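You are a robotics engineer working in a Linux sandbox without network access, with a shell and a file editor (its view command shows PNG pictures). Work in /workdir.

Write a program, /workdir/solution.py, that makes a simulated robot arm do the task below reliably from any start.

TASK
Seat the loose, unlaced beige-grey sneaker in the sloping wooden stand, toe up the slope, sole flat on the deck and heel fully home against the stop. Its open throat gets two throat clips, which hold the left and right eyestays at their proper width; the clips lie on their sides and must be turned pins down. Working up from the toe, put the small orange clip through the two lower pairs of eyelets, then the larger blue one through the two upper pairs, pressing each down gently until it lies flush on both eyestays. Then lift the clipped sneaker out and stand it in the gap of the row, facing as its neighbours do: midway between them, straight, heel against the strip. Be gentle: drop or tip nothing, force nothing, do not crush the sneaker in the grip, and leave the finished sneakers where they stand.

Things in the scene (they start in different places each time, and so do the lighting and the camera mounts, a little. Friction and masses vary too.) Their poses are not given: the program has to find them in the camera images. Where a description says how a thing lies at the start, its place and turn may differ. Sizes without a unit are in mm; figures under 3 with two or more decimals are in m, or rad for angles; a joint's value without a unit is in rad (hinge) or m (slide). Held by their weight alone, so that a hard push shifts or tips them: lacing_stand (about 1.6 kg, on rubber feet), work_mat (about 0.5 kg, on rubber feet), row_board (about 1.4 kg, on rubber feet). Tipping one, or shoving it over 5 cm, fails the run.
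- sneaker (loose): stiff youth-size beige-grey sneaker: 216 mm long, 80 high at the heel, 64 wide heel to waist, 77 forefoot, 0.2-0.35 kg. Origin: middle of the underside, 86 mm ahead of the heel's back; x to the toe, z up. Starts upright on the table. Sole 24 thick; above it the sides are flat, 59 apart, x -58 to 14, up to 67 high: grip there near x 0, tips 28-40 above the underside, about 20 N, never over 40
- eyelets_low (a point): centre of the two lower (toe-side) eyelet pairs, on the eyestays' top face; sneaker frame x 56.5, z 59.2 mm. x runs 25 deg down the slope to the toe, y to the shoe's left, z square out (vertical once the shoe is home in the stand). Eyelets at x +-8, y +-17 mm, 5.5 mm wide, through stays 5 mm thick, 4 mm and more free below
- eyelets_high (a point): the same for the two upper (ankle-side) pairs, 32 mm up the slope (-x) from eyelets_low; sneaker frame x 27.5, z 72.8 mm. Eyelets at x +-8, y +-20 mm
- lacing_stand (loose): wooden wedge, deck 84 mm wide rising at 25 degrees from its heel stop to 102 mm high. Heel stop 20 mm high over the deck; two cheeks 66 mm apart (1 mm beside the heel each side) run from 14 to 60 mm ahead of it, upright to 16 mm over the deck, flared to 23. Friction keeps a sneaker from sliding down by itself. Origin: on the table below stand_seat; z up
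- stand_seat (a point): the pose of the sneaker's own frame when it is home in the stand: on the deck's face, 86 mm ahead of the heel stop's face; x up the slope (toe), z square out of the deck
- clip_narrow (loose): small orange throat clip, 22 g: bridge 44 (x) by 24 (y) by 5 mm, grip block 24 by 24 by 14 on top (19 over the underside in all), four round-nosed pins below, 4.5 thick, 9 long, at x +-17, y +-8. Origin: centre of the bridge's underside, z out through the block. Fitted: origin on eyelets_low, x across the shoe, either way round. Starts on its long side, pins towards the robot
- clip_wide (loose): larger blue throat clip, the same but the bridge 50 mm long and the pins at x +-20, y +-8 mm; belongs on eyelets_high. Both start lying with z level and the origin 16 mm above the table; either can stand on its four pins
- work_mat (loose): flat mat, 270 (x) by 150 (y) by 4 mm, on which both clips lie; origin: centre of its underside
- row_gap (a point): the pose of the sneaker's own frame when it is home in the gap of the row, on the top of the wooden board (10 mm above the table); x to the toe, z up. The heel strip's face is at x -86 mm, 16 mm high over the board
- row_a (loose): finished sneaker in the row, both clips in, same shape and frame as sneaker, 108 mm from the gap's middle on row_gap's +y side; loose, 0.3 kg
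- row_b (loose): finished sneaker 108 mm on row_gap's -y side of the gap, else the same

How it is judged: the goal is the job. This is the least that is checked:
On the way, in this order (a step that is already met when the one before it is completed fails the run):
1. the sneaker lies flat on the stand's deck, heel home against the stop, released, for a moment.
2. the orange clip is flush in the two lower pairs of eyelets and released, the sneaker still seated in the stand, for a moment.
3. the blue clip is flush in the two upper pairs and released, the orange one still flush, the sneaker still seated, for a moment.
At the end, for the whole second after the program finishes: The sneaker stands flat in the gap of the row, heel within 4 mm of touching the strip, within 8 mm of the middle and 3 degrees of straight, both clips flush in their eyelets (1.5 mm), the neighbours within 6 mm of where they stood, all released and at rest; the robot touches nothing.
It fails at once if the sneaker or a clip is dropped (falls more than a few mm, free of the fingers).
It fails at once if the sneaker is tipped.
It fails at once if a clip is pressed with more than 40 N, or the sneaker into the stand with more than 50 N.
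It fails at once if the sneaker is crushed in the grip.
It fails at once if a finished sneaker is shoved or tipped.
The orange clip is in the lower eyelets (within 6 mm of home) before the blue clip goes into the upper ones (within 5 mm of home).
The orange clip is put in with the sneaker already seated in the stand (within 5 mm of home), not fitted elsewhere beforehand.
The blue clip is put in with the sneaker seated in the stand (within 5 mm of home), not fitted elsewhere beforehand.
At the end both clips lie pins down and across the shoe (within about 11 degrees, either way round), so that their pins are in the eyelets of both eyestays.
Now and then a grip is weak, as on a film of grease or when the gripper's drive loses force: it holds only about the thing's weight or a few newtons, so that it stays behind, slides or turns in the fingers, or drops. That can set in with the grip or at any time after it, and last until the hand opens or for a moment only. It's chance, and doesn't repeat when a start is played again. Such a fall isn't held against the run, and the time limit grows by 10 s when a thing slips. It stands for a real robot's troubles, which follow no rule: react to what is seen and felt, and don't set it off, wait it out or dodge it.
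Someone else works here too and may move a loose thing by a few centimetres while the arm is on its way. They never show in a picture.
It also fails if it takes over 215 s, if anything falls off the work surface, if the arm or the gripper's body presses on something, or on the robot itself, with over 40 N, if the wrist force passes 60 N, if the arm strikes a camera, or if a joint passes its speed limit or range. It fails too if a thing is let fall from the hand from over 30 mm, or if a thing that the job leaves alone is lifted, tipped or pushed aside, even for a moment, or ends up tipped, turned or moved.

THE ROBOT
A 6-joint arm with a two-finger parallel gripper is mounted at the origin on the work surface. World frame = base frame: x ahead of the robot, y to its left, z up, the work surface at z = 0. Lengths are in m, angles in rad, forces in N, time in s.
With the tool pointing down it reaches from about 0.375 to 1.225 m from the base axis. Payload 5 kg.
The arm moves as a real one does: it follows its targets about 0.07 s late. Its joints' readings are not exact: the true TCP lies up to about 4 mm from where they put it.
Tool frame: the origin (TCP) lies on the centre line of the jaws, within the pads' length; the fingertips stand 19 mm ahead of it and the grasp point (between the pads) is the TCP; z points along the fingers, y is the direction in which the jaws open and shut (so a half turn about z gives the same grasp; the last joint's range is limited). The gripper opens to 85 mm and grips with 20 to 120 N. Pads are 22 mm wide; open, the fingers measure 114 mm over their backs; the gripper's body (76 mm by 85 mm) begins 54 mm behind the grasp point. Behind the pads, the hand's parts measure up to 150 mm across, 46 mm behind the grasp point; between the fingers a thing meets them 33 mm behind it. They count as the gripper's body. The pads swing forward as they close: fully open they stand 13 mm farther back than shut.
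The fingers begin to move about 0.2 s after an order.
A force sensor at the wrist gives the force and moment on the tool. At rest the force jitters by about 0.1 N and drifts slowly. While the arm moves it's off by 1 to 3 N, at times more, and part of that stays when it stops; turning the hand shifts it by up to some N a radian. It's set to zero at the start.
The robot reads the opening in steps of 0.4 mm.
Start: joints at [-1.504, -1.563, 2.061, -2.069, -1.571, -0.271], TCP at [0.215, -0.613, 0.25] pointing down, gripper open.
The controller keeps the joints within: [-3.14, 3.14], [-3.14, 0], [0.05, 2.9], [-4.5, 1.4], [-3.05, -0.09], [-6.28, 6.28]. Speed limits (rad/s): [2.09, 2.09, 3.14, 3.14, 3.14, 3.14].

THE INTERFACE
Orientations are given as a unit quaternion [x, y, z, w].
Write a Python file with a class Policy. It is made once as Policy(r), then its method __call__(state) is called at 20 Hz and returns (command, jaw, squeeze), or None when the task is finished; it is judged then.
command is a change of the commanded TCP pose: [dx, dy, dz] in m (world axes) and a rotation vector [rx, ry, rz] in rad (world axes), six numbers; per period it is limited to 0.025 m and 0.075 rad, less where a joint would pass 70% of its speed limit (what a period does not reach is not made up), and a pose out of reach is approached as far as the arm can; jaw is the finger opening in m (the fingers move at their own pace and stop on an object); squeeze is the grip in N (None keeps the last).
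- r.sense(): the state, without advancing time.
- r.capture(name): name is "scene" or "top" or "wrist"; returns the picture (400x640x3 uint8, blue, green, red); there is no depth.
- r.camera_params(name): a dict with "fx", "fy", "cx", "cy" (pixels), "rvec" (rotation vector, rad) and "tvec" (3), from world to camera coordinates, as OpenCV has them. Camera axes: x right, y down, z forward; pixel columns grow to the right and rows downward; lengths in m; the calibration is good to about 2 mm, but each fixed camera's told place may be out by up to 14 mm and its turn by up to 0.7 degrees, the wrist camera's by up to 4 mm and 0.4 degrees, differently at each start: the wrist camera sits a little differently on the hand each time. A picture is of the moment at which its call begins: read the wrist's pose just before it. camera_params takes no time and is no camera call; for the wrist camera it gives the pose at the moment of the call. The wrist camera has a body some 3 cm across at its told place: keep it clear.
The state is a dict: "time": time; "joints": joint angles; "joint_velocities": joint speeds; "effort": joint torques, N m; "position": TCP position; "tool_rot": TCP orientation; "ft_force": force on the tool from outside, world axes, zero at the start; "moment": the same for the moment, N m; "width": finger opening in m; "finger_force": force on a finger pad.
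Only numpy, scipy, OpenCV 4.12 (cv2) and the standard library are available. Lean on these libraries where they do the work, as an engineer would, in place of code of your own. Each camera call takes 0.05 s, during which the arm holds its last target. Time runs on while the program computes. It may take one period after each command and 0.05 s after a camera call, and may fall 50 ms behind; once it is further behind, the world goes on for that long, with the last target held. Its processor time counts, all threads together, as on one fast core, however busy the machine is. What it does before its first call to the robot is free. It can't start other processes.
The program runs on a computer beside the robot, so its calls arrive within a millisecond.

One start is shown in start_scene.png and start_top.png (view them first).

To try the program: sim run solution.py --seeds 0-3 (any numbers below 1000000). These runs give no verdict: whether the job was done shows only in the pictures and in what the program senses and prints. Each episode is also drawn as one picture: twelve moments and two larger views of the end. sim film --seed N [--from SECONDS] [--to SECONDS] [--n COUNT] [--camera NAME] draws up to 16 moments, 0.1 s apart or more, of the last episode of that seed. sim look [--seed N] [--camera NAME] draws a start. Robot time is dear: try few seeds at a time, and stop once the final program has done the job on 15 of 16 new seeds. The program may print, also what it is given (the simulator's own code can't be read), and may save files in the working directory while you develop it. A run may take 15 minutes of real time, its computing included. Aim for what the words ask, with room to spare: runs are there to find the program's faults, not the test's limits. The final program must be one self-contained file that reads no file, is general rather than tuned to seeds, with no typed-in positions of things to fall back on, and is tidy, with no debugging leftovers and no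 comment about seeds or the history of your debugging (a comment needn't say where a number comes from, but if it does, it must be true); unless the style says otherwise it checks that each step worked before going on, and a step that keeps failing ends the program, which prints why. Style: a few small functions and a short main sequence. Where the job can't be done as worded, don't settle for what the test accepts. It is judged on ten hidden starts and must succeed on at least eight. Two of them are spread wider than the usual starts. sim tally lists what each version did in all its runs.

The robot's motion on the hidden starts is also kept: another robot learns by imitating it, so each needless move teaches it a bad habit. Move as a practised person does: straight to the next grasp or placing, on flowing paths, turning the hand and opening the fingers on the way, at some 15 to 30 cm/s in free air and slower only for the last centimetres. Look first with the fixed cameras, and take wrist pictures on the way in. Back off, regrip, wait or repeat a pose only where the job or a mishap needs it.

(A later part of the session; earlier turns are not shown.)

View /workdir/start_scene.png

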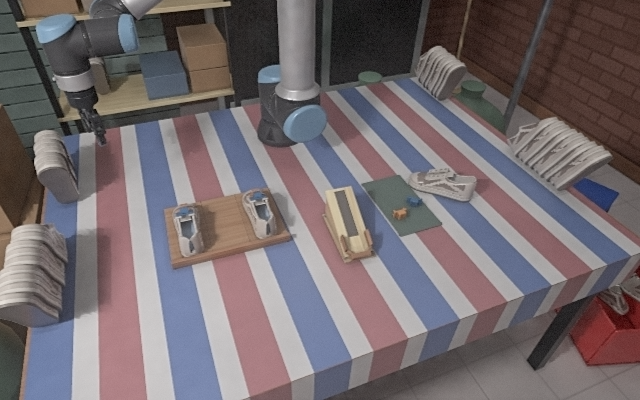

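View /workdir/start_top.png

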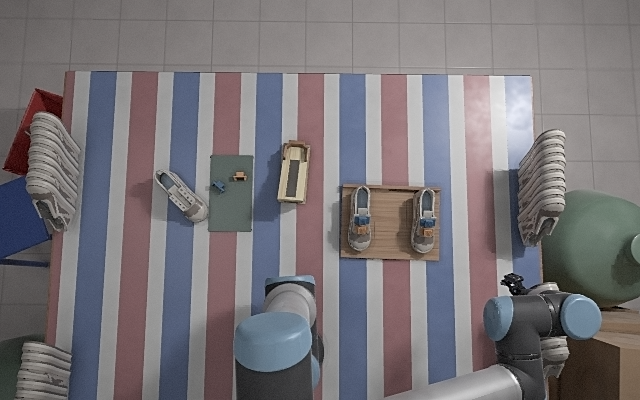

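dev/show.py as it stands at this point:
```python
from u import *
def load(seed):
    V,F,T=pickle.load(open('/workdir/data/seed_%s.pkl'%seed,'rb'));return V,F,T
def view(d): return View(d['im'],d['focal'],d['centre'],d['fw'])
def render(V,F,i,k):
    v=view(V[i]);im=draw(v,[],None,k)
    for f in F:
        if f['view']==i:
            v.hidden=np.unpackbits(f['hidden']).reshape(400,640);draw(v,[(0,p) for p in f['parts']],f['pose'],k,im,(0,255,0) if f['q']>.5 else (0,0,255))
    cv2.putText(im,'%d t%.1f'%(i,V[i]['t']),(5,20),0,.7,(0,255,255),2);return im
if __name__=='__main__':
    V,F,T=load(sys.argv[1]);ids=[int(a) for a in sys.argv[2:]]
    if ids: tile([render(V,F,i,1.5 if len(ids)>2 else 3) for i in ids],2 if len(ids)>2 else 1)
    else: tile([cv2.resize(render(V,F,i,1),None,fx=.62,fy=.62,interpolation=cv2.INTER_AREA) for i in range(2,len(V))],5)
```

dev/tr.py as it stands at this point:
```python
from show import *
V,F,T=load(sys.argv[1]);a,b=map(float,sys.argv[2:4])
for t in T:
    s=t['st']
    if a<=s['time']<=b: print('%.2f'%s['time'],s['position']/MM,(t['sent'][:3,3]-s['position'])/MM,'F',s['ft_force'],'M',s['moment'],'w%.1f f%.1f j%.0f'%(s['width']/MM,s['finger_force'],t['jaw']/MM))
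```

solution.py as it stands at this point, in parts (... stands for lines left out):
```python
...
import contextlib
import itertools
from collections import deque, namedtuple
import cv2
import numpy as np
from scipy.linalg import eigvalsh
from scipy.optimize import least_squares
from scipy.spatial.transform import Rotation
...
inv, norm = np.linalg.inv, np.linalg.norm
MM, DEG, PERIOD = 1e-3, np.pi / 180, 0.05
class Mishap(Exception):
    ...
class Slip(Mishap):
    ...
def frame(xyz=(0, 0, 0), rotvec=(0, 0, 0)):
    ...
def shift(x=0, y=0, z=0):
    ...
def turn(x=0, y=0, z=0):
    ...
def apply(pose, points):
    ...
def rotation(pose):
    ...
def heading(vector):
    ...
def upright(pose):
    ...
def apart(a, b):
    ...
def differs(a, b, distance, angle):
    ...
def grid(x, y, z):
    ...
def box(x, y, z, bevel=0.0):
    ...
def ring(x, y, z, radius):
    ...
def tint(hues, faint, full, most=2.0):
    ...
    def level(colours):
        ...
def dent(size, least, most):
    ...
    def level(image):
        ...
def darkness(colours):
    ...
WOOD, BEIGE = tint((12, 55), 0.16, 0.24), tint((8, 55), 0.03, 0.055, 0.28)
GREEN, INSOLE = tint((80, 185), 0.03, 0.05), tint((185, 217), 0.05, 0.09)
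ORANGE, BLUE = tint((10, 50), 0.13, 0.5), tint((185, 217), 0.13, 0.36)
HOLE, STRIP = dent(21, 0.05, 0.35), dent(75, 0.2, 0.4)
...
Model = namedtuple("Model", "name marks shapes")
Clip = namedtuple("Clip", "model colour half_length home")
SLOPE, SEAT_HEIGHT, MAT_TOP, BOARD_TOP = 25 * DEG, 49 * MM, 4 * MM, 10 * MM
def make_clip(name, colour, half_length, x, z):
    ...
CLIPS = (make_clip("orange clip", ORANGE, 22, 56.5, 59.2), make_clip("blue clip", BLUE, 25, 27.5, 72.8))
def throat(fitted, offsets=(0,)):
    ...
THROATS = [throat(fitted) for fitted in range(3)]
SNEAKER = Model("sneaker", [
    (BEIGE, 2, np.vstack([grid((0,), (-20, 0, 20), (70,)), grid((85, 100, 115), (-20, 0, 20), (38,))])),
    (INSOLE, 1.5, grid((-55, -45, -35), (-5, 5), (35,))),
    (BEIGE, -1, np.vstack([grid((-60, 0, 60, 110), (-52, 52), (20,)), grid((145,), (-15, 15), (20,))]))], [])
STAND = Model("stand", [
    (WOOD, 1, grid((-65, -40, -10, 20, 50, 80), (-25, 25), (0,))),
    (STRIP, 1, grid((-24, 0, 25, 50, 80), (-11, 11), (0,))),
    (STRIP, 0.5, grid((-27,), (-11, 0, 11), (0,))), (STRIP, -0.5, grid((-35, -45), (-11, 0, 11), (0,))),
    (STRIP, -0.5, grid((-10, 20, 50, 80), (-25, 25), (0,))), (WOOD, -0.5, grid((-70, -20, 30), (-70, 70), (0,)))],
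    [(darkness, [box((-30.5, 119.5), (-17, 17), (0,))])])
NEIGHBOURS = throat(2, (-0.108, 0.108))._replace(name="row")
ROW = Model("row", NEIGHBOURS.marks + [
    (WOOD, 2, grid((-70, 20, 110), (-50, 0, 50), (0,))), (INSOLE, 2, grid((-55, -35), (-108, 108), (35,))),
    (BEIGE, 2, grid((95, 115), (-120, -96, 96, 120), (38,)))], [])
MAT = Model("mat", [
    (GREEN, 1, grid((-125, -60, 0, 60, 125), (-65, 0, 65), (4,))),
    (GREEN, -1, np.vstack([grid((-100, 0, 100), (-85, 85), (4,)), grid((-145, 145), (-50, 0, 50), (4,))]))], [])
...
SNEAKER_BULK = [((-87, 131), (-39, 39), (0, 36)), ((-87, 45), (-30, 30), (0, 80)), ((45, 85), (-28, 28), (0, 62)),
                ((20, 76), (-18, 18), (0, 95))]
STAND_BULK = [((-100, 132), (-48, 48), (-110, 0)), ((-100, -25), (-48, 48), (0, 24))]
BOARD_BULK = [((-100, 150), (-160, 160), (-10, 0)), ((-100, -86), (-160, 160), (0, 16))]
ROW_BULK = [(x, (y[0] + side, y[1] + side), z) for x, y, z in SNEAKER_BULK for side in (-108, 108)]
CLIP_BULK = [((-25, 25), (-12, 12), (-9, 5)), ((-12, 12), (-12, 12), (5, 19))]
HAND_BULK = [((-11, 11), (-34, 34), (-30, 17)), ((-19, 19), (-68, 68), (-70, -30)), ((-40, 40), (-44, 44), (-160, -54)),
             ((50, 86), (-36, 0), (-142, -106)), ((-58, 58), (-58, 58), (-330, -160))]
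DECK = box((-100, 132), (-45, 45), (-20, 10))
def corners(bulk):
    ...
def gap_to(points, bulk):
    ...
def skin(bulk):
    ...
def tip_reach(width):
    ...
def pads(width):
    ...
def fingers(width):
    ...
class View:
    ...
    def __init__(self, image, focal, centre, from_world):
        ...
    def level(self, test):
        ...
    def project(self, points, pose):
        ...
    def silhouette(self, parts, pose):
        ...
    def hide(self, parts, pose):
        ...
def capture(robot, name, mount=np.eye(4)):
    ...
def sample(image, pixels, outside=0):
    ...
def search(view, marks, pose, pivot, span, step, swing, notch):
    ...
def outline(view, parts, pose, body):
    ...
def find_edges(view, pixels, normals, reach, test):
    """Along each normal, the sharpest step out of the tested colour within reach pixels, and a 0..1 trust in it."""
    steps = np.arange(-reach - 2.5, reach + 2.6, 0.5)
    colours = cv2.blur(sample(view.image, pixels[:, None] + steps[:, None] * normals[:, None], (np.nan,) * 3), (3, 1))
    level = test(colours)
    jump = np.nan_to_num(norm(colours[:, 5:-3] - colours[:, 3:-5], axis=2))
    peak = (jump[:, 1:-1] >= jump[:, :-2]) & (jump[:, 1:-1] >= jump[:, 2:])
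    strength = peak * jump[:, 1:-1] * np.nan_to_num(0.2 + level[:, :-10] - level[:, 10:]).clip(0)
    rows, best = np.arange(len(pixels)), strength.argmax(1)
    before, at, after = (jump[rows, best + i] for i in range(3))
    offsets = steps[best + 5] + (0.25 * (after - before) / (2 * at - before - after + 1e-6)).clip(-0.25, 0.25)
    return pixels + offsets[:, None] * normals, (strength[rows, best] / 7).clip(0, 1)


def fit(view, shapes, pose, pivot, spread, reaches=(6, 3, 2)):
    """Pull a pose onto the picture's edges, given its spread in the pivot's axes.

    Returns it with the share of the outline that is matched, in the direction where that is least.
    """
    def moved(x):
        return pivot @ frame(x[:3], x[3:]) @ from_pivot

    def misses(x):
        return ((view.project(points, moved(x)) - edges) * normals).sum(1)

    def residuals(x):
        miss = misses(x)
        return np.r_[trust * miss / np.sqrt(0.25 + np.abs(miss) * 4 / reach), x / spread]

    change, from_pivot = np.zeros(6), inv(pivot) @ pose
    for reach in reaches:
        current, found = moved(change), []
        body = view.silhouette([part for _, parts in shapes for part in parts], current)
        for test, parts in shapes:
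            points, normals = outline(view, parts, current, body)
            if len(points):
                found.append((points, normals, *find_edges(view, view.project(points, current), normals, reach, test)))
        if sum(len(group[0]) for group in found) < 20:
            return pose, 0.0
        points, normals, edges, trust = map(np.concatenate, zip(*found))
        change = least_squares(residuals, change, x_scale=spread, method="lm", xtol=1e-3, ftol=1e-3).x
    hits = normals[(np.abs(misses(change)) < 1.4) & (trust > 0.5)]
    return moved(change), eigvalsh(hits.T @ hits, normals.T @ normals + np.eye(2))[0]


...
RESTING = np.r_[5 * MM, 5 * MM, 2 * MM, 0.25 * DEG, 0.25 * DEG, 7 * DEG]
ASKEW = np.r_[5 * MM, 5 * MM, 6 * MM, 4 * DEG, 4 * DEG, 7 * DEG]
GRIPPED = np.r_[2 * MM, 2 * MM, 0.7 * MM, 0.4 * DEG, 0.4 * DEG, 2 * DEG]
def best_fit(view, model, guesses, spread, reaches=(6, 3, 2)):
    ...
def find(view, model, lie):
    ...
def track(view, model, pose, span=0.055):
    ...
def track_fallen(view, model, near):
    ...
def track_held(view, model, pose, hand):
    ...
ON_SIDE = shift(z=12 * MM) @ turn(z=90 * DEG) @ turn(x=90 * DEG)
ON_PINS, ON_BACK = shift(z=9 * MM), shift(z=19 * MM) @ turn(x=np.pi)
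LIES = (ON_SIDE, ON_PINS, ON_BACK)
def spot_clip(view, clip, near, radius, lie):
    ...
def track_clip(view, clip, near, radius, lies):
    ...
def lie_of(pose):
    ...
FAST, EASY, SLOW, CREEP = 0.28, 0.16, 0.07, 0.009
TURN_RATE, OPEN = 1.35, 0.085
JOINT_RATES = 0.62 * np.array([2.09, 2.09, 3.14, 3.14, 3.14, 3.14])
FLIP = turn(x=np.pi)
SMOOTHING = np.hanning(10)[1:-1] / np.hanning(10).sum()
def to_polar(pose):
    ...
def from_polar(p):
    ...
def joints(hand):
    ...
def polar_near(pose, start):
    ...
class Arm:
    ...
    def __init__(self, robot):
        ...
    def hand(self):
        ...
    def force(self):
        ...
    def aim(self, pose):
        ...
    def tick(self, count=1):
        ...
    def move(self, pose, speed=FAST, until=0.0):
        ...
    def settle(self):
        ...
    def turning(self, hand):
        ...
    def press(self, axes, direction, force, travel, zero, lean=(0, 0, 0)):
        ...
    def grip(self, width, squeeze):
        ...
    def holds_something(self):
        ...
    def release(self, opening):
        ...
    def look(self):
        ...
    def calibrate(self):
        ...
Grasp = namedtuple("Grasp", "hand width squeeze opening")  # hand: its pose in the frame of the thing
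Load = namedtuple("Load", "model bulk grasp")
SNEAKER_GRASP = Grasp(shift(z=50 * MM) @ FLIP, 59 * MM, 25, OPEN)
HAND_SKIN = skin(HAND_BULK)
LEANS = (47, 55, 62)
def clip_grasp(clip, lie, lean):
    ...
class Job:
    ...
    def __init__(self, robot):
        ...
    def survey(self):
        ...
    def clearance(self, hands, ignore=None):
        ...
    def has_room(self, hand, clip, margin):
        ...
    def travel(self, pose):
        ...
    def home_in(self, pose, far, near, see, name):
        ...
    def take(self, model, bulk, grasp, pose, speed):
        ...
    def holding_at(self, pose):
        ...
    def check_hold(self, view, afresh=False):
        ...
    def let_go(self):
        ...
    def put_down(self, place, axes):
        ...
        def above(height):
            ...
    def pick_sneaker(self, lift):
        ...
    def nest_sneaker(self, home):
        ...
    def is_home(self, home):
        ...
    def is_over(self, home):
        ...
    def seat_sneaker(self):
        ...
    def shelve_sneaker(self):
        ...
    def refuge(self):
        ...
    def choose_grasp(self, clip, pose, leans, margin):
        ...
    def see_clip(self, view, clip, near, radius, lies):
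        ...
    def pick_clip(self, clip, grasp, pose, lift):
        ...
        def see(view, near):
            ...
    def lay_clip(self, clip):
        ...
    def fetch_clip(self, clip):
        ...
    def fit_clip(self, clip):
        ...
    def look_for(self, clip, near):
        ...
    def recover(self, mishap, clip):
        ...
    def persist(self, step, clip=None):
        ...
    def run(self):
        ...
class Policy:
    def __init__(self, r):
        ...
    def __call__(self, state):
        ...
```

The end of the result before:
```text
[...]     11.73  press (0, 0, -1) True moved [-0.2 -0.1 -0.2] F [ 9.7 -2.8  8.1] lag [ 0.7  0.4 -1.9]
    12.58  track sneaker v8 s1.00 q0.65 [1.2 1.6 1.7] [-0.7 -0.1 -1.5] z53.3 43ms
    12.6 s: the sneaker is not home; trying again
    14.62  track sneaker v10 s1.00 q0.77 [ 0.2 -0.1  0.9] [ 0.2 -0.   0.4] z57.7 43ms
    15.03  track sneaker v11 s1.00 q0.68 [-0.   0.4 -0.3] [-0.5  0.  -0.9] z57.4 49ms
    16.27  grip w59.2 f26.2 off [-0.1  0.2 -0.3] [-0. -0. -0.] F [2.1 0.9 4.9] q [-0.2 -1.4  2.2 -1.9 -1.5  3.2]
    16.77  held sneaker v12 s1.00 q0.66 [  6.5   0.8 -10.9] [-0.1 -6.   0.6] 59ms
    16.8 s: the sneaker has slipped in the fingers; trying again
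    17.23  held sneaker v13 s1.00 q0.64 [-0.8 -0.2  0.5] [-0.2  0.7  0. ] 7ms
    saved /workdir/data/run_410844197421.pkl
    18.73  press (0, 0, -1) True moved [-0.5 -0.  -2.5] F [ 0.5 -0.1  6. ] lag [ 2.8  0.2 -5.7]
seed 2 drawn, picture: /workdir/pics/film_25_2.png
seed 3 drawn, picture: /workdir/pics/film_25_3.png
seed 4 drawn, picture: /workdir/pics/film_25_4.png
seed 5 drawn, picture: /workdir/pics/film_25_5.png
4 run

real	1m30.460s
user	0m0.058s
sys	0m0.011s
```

```bash
cd /workdir; python3 - <<'E'
import sys;sys.path.insert(0,'dev')
from show import *
o=[]
for s,i in((2,5),(2,6),(5,5),(5,6),(3,6),(4,6)):
    V,F,T=load(s);o.append(render(V,F,i,2.5)[:900,:660])
tile(o,3)
E
python3 dev/tr.py 4 14.9 15.5; python3 dev/tr.py 4 20.5 21.1;python3 dev/tr.py 4 26.1 26.6
```

View /workdir/pics/z.png

```text
14.91 [613.65 212.49  28.82] [-0.11  0.   -0.13] F [1.59 1.57 2.12] M [ 0.1  -1.08 -0.  ] w22.5 f39.1 j12
14.96 [613.63 212.49  28.8 ] [-0.09  0.01  0.09] F [1.42 1.58 2.49] M [ 0.1  -1.08 -0.  ] w22.5 f39.1 j12
15.01 [613.64 212.48  28.81] [-0.11  0.02  1.02] F [1.49 1.74 1.7 ] M [ 0.12 -1.21  0.  ] w22.5 f39.1 j12
15.06 [613.56 212.49  28.98] [-0.02  0.01  3.13] F [ 0.87  1.78 -0.54] M [ 0.15 -1.51 -0.02] w22.5 f39.1 j12
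15.11 [613.46 212.48  29.66] [0.08 0.01 6.45] F [ 0.9   1.95 -1.25] M [ 0.15 -1.56 -0.02] w22.5 f39.1 j12
15.16 [613.36 212.46  31.5 ] [ 0.18  0.04 10.12] F [ 1.18  1.62 -2.36] M [ 0.14 -1.59 -0.04] w23.7 f10.4 j12
15.21 [613.27 212.46  34.88] [ 0.27  0.03 12.86] F [ 1.75  1.66 -1.59] M [ 0.15 -1.57 -0.02] w24.1 f2.8 j12
15.26 [613.27 212.46  39.78] [ 0.26  0.03 13.47] F [1.65 1.19 0.06] M [ 0.15 -1.54 -0.03] w22.2 f41.1 j12
15.31 [613.37 212.46  45.59] [ 0.17  0.03 11.67] F [ 2.17  1.65 -0.62] M [ 0.14 -1.48 -0.03] w22.2 f41.1 j12
15.36 [613.53 212.49  51.27] [0.01 0.   8.26] F [1.83 0.8  0.06] M [ 0.14 -1.41 -0.04] w22.2 f41.1 j12
15.41 [613.69 212.51  55.83] [-0.15 -0.02  4.65] F [1.33 1.15 0.93] M [ 0.14 -1.37 -0.04] w22.2 f41.1 j12
15.46 [613.76 212.52  58.78] [-0.23 -0.02  1.91] F [0.5  2.07 1.25] M [ 0.14 -1.38 -0.03] w22.2 f41.1 j12
20.52 [614.48 210.11  28.4 ] [-0.09  0.   -0.12] F [1.71 1.6  2.38] M [ 0.03 -1.04  0.  ] w22.5 f39.1 j12
20.57 [614.49 210.11  28.42] [-0.09  0.01  0.08] F [1.47 1.71 2.84] M [ 0.04 -1.05  0.  ] w22.5 f39.1 j12
20.62 [614.49 210.11  28.42] [-0.09  0.01  1.02] F [1.65 1.67 1.85] M [ 0.04 -1.18 -0.01] w22.5 f39.1 j12
20.68 [614.4  210.11  28.59] [-0.01  0.01  3.12] F [ 0.96  1.7  -0.19] M [ 0.04 -1.52 -0.03] w22.5 f39.0 j12
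20.73 [614.31 210.1   29.27] [0.08 0.02 6.24] F [ 1.01  1.45 -0.72] M [ 0.04 -1.56 -0.03] w23.7 f11.8 j12
20.77 [614.22 210.1   31.09] [0.18 0.02 9.2 ] F [ 1.15  1.62 -1.14] M [ 0.03 -1.58 -0.02] w23.7 f4.2 j12
20.82 [614.16 210.09  34.3 ] [ 0.24  0.03 10.77] F [ 0.8   1.21 -0.84] M [ 0.04 -1.55 -0.02] w22.2 f41.9 j12
20.88 [614.18 210.1   38.63] [ 0.21  0.02 10.23] F [ 1.04  1.69 -0.38] M [ 0.04 -1.5  -0.03] w22.2 f41.4 j12
20.93 [614.31 210.1   43.34] [0.09 0.02 7.8 ] F [ 0.61  0.9  -0.22] M [ 0.05 -1.45 -0.04] w22.2 f41.4 j12
20.98 [614.45 210.12  47.46] [-0.06 -0.01  4.61] F [1.3  1.34 0.1 ] M [ 0.05 -1.39 -0.05] w22.2 f41.4 j12
21.02 [614.57 210.14  50.33] [-0.18 -0.02  1.96] F [0.11 1.8  0.87] M [ 0.05 -1.4  -0.03] w22.2 f41.4 j12
21.07 [614.61 210.14  51.84] [-0.22 -0.03  0.45] F [1.26 2.   0.3 ] M [ 0.04 -1.41 -0.03] w22.2 f41.4 j12
26.10 [615.59 209.73  28.55] [-0.09 -0.   -0.12] F [1.49 1.71 2.36] M [ 0.02 -1.07  0.01] w22.5 f39.1 j12
26.15 [615.61 209.72  28.56] [-0.11  0.01  0.08] F [1.73 1.65 2.59] M [ 0.03 -1.07 -0.  ] w22.5 f39.1 j12
26.20 [615.6  209.72  28.57] [-0.1   0.    1.01] F [1.44 1.66 1.68] M [ 0.03 -1.21 -0.02] w22.5 f39.1 j12
26.25 [615.51 209.71  28.72] [-0.01  0.01  3.13] F [ 1.17  1.97 -0.47] M [ 0.05 -1.51 -0.02] w22.5 f39.1 j12
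26.30 [615.41 209.71  29.42] [0.09 0.02 6.44] F [ 1.09  1.96 -0.9 ] M [ 0.05 -1.57 -0.04] w22.5 f39.1 j12
26.35 [615.31 209.7   31.25] [ 0.19  0.02 10.33] F [ 0.53  2.28 -1.78] M [ 0.04 -1.6  -0.03] w22.5 f39.1 j12
26.40 [615.25 209.69  34.65] [ 0.25  0.03 13.78] F [-0.    1.11 -1.84] M [ 0.04 -1.59 -0.02] w22.5 f39.1 j12
26.45 [615.2  209.69  39.72] [ 0.26 -0.07 15.77] F [-0.05  1.56 -1.04] M [ 0.04 -1.57 -0.04] w22.5 f39.1 j12
26.55 [615.79 209.73  48.87] [-0.5  -0.6  13.28] F [ 1.46  1.56 -2.05] M [ 0.03 -1.7  -0.03] w22.5 f39.1 j12
26.60 [615.29 209.51  53.53] [-0.42 -1.57 14.88] F [ 1.61  2.24 -1.1 ] M [ 0.05 -1.56 -0.04] w22.5 f39.1 j12
```

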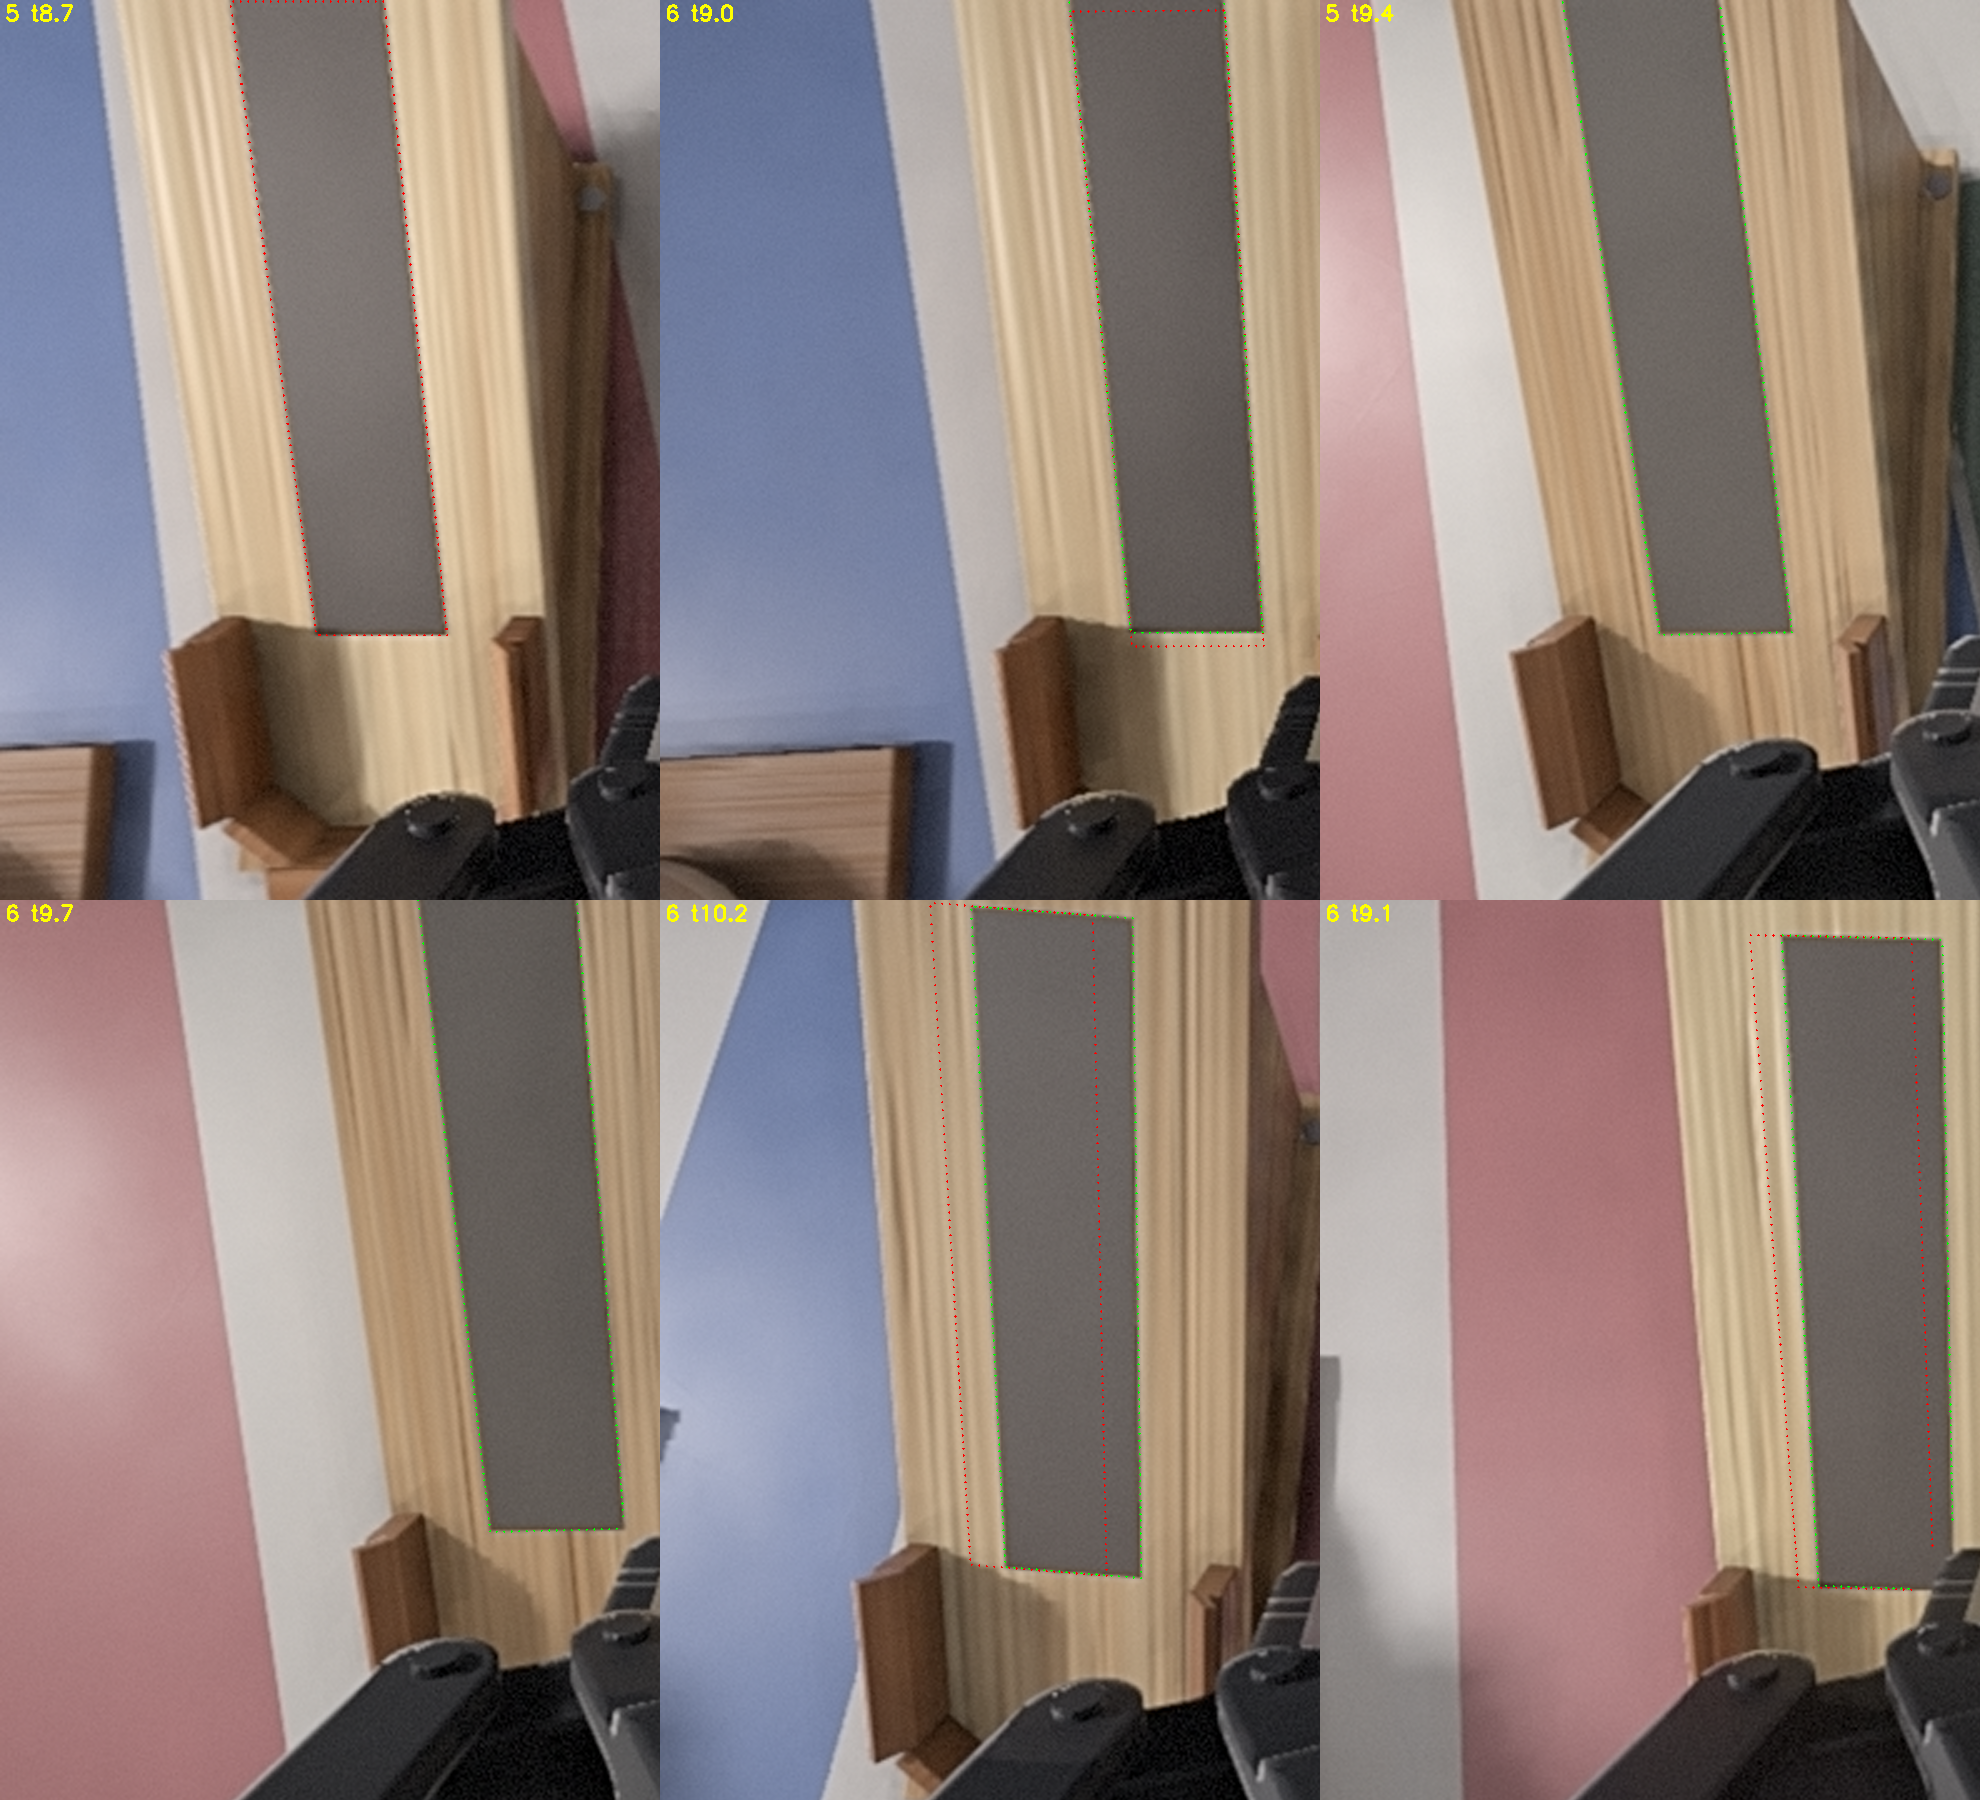

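```bash
cd /workdir; python3 - <<'E'
s=open('/workdir/solution.py').read()
def rep(a,b):
    global s
    assert a in s,a
    s=s.replace(a,b)
rep("pivot @ frame(x[:3], x[3:]) @ from_pivot","pivot @ frame(x[:3], x[3:6]) @ from_pivot")
rep("- edges) * normals).sum(1)","- edges) * normals).sum(1) + x[6]")
rep("    change, from_pivot = np.zeros(6), inv(pivot) @ pose\n","    change, spread, from_pivot = np.zeros(7), np.append(spread, EDGE_BIAS), inv(pivot) @ pose\n")
rep("    hits = normals","    global LAST; LAST=change[6]\n    hits = normals")
rep("def fit(view","EDGE_BIAS = 0.3\nGAMMA=1\ndef fit(view")
rep("    jump = np.nan_to_num(norm(colours[:, 5:-3] - colours[:, 3:-5], axis=2))\n","    colours = (colours/128) ** GAMMA*128/GAMMA\n    jump = np.nan_to_num(norm(colours[:, 5:-3] - colours[:, 3:-5], axis=2))\n")
open('/workdir/solution.py','w').write(s)
E
cat > dev/t11.py <<'E'
from show import *
D={s:load(s) for s in (1,2,3,4,5)}
def refit(V,f,P,spread=None):
    v=view(V[f['view']]);v.hidden=np.unpackbits(f['hidden']).reshape(400,640)
    return fit(v,[(getattr(S,t),p) for t,p in zip(f['tests'],f['parts'])],P,f['pivot'],f['spread'] if spread is None else spread,(4,3,2))
for S.GAMMA,S.EDGE_BIAS in ((1,.001),(1,.3),(2.2,.001),(2.2,.3),(1.5,.3)):
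    print('== gamma',S.GAMMA,'bias',S.EDGE_BIAS);R={}
    for s,(V,F,T) in D.items():
        for i in range(2,len(V)):
            for kind in ('stand','clip','held','pair'):
                def k(f):
                    n=[len(p) for p in f['parts']];held=abs(f['pivot'][2,2])<.99
                    return {(1,):'stand',(6,):'held' if held else 'clip',(2,2):None if held else 'pair'}.get(tuple(n))
                fs=[f for f in F if f['view']==i and k(f)==kind and f['q']>.6]
                if not fs: continue
                f=max(fs,key=lambda f:f['q']);P=f['pose'].copy()
                if kind=='stand':
                    c=inv(V[i]['fw'])[:3,3];P[:3,3]=c+(P[:3,3]-c)*(c[2]-.0495)/(c[2]-P[2,3])
                if kind=='held': P=f['start']
                Q,q=refit(V,f,P);x=Q[2,3]/MM
                if kind=='held': x=norm((V[i]['fw']@Q)[:3,3])/MM
                R.setdefault((kind,s),[]).append('%.1f/%.2f'%(x,S.LAST))
    for k_ in sorted(R): print(k_,' '.join(R[k_]))
E
python3 dev/t11.py
```

```text
== gamma 1 bias 0.001
('clip', 1) 14.1/-0.00 14.9/-0.00 14.5/-0.00 12.9/-0.00
('clip', 3) 15.1/-0.00 15.7/-0.00 16.1/-0.00 16.6/-0.00 16.3/0.00 16.8/0.00
('clip', 4) 15.6/-0.00 17.5/0.00 17.0/0.00 16.9/0.00 16.8/0.00 17.1/0.00 17.0/0.00 17.1/0.00 14.1/-0.00 15.8/0.00
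('held', 1) 161.9/-0.00 162.0/-0.00 161.9/-0.00 160.1/-0.00 160.4/-0.00 160.4/-0.00 160.4/0.00
('held', 3) 140.4/0.00 161.2/-0.00 162.3/-0.00 162.5/-0.00 162.3/-0.00 161.1/0.00 160.8/-0.00 161.2/-0.00 160.5/0.00
('held', 4) 166.9/0.00 166.6/0.00 165.1/0.00 165.4/-0.00 165.0/-0.00 166.9/-0.00 165.2/0.00 165.7/-0.00 165.7/-0.00 165.6/-0.00
('pair', 1) 7.3/-0.00
('pair', 3) 48.8/-0.00 48.2/0.00 46.7/0.00 9.1/-0.00
('pair', 4) 48.7/-0.00 47.8/0.00 48.3/0.00 9.2/-0.00
('stand', 1) 50.0/-0.00 49.8/-0.00
('stand', 2) 45.3/-0.00
('stand', 3) 50.1/-0.00 49.9/-0.00
('stand', 4) 49.4/-0.00 49.6/-0.00
('stand', 5) 45.1/-0.00 46.5/-0.00
== gamma 1 bias 0.3
('clip', 1) 14.8/-0.18 15.3/-0.10 14.8/-0.08 14.1/-0.24
('clip', 3) 15.2/-0.03 15.8/-0.01 16.7/-0.07 16.8/-0.04 16.3/0.01 16.3/0.13
('clip', 4) 15.7/-0.01 17.2/0.08 16.5/0.11 16.6/0.09 16.6/0.05 16.5/0.11 16.7/0.06 16.7/0.07 14.1/-0.12 15.6/0.02
('held', 1) 161.3/-0.27 161.4/-0.21 161.3/-0.21 160.0/-0.09 159.8/-0.27 159.8/-0.23 160.4/0.00
('held', 3) 140.5/0.11 161.0/-0.07 160.9/-0.45 161.1/-0.38 162.1/-0.03 161.3/0.09 160.6/-0.19 160.8/-0.18 160.9/0.14
('held', 4) 167.0/0.06 166.7/0.07 165.2/0.04 165.2/-0.07 164.7/-0.13 166.7/-0.06 165.3/-0.01 165.0/-0.31 165.2/-0.25 165.5/-0.03
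('pair', 1) 8.4/-0.24
('pair', 3) 48.9/0.01 47.3/0.12 45.6/0.31 9.4/-0.15
('pair', 4) 48.8/-0.01 47.7/0.04 48.2/0.05 9.5/-0.11
('stand', 1) 50.0/-0.02 50.0/-0.09
('stand', 2) 47.7/-0.31
('stand', 3) 50.4/-0.11 50.4/-0.17
('stand', 4) 50.3/-0.17 50.2/-0.24
('stand', 5) 47.5/-0.34 48.1/-0.22
== gamma 2.2 bias 0.001
('clip', 1) 13.8/-0.00 14.4/-0.00 14.6/-0.00 12.8/-0.00
('clip', 3) 13.8/-0.00 13.9/-0.00 15.5/-0.00 15.7/-0.00 16.1/-0.00 15.6/-0.00
('clip', 4) 15.0/-0.00 16.8/-0.00 16.5/-0.00 16.7/-0.00 16.5/-0.00 16.9/-0.00 16.6/-0.00 16.4/-0.00 14.2/-0.00 15.7/-0.00
('held', 1) 162.1/-0.00 161.4/-0.00 161.4/-0.00 159.9/-0.00 159.8/-0.00 159.8/-0.00 160.3/0.00
('held', 3) 140.8/0.00 161.1/-0.00 162.1/-0.00 161.6/-0.00 161.8/-0.00 160.9/0.00 160.5/0.00 160.5/0.00 159.9/0.00
('held', 4) 167.1/-0.00 166.7/-0.00 166.0/-0.00 165.2/-0.00 164.9/-0.00 166.5/-0.00 165.5/-0.00 165.2/-0.00 165.2/-0.00 165.0/-0.00
('pair', 1) 7.0/-0.00
('pair', 3) 49.1/0.00 48.8/0.00 48.8/0.00 8.9/-0.00
('pair', 4) 49.0/-0.00 49.4/0.00 49.3/0.00 9.3/-0.00
('stand', 1) 50.5/0.00 50.3/0.00
('stand', 2) 47.9/-0.00
('stand', 3) 50.6/0.00 50.5/0.00
('stand', 4) 50.5/0.00 50.2/-0.00
('stand', 5) 46.7/-0.00 48.1/-0.00
== gamma 2.2 bias 0.3
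('clip', 1) 14.7/-0.25 15.3/-0.22 14.9/-0.07 14.1/-0.24
('clip', 3) 15.2/-0.34 15.7/-0.34 16.4/-0.27 16.3/-0.17 16.5/-0.09 15.9/-0.06
('clip', 4) 15.6/-0.28 17.0/-0.03 16.9/-0.07 16.9/-0.03 16.9/-0.08 17.3/-0.05 17.1/-0.08 17.3/-0.14 14.4/-0.15 15.9/-0.03
('held', 1) 161.5/-0.27 161.0/-0.12 161.0/-0.13 159.9/-0.04 159.5/-0.14 159.4/-0.14 160.3/0.00
('held', 3) 140.8/0.02 161.1/-0.17 160.8/-0.32 161.1/-0.19 161.7/-0.03 161.2/0.10 160.5/0.02 160.6/0.05 160.2/0.11
('held', 4) 166.9/-0.05 166.5/-0.04 165.7/-0.11 165.2/-0.01 164.8/-0.05 166.4/-0.06 164.8/-0.06 164.6/-0.20 164.9/-0.11 165.0/-0.01
('pair', 1) 8.4/-0.30
('pair', 3) 49.1/0.05 48.0/0.27 47.3/0.38 9.5/-0.27
('pair', 4) 49.0/0.00 48.9/0.11 49.0/0.09 9.5/-0.08
('stand', 1) 50.1/0.19 50.0/0.13
('stand', 2) 48.7/-0.10
('stand', 3) 50.4/0.08 50.4/0.04
('stand', 4) 50.3/0.05 50.2/-0.01
('stand', 5) 48.2/-0.21 48.8/-0.09
== gamma 1.5 bias 0.3
('clip', 1) 14.7/-0.22 15.3/-0.15 14.8/-0.08 14.1/-0.24
('clip', 3) 15.2/-0.17 15.8/-0.18 16.6/-0.15 16.6/-0.11 16.7/-0.02 16.1/0.04
('clip', 4) 15.8/-0.12 17.1/0.04 16.7/0.03 16.7/0.03 16.7/0.00 16.8/0.04 16.7/0.01 16.9/0.00 14.3/-0.24 15.8/0.01
('held', 1) 161.2/-0.29 161.3/-0.16 161.1/-0.19 159.9/-0.08 159.7/-0.20 159.6/-0.17 160.6/-0.01
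('held', 3) 140.7/0.08 160.7/-0.11 160.7/-0.41 161.1/-0.31 161.9/-0.03 161.4/0.11 160.6/-0.12 160.8/-0.07 160.5/0.13
('held', 4) 167.0/0.01 166.7/0.02 165.4/-0.05 165.2/-0.04 164.8/-0.10 166.5/-0.05 165.2/-0.03 164.9/-0.24 165.0/-0.19 165.2/-0.03
('pair', 1) 8.4/-0.27
('pair', 3) 48.9/0.03 47.8/0.19 46.0/0.35 9.5/-0.16
('pair', 4) 48.9/-0.01 48.3/0.11 48.6/0.05 9.5/-0.07
('stand', 1) 50.1/0.07 50.0/0.01
('stand', 2) 48.1/-0.21
('stand', 3) 50.4/-0.03 50.4/-0.08
('stand', 4) 50.3/-0.08 50.2/-0.13
('stand', 5) 47.8/-0.29 48.4/-0.16
```

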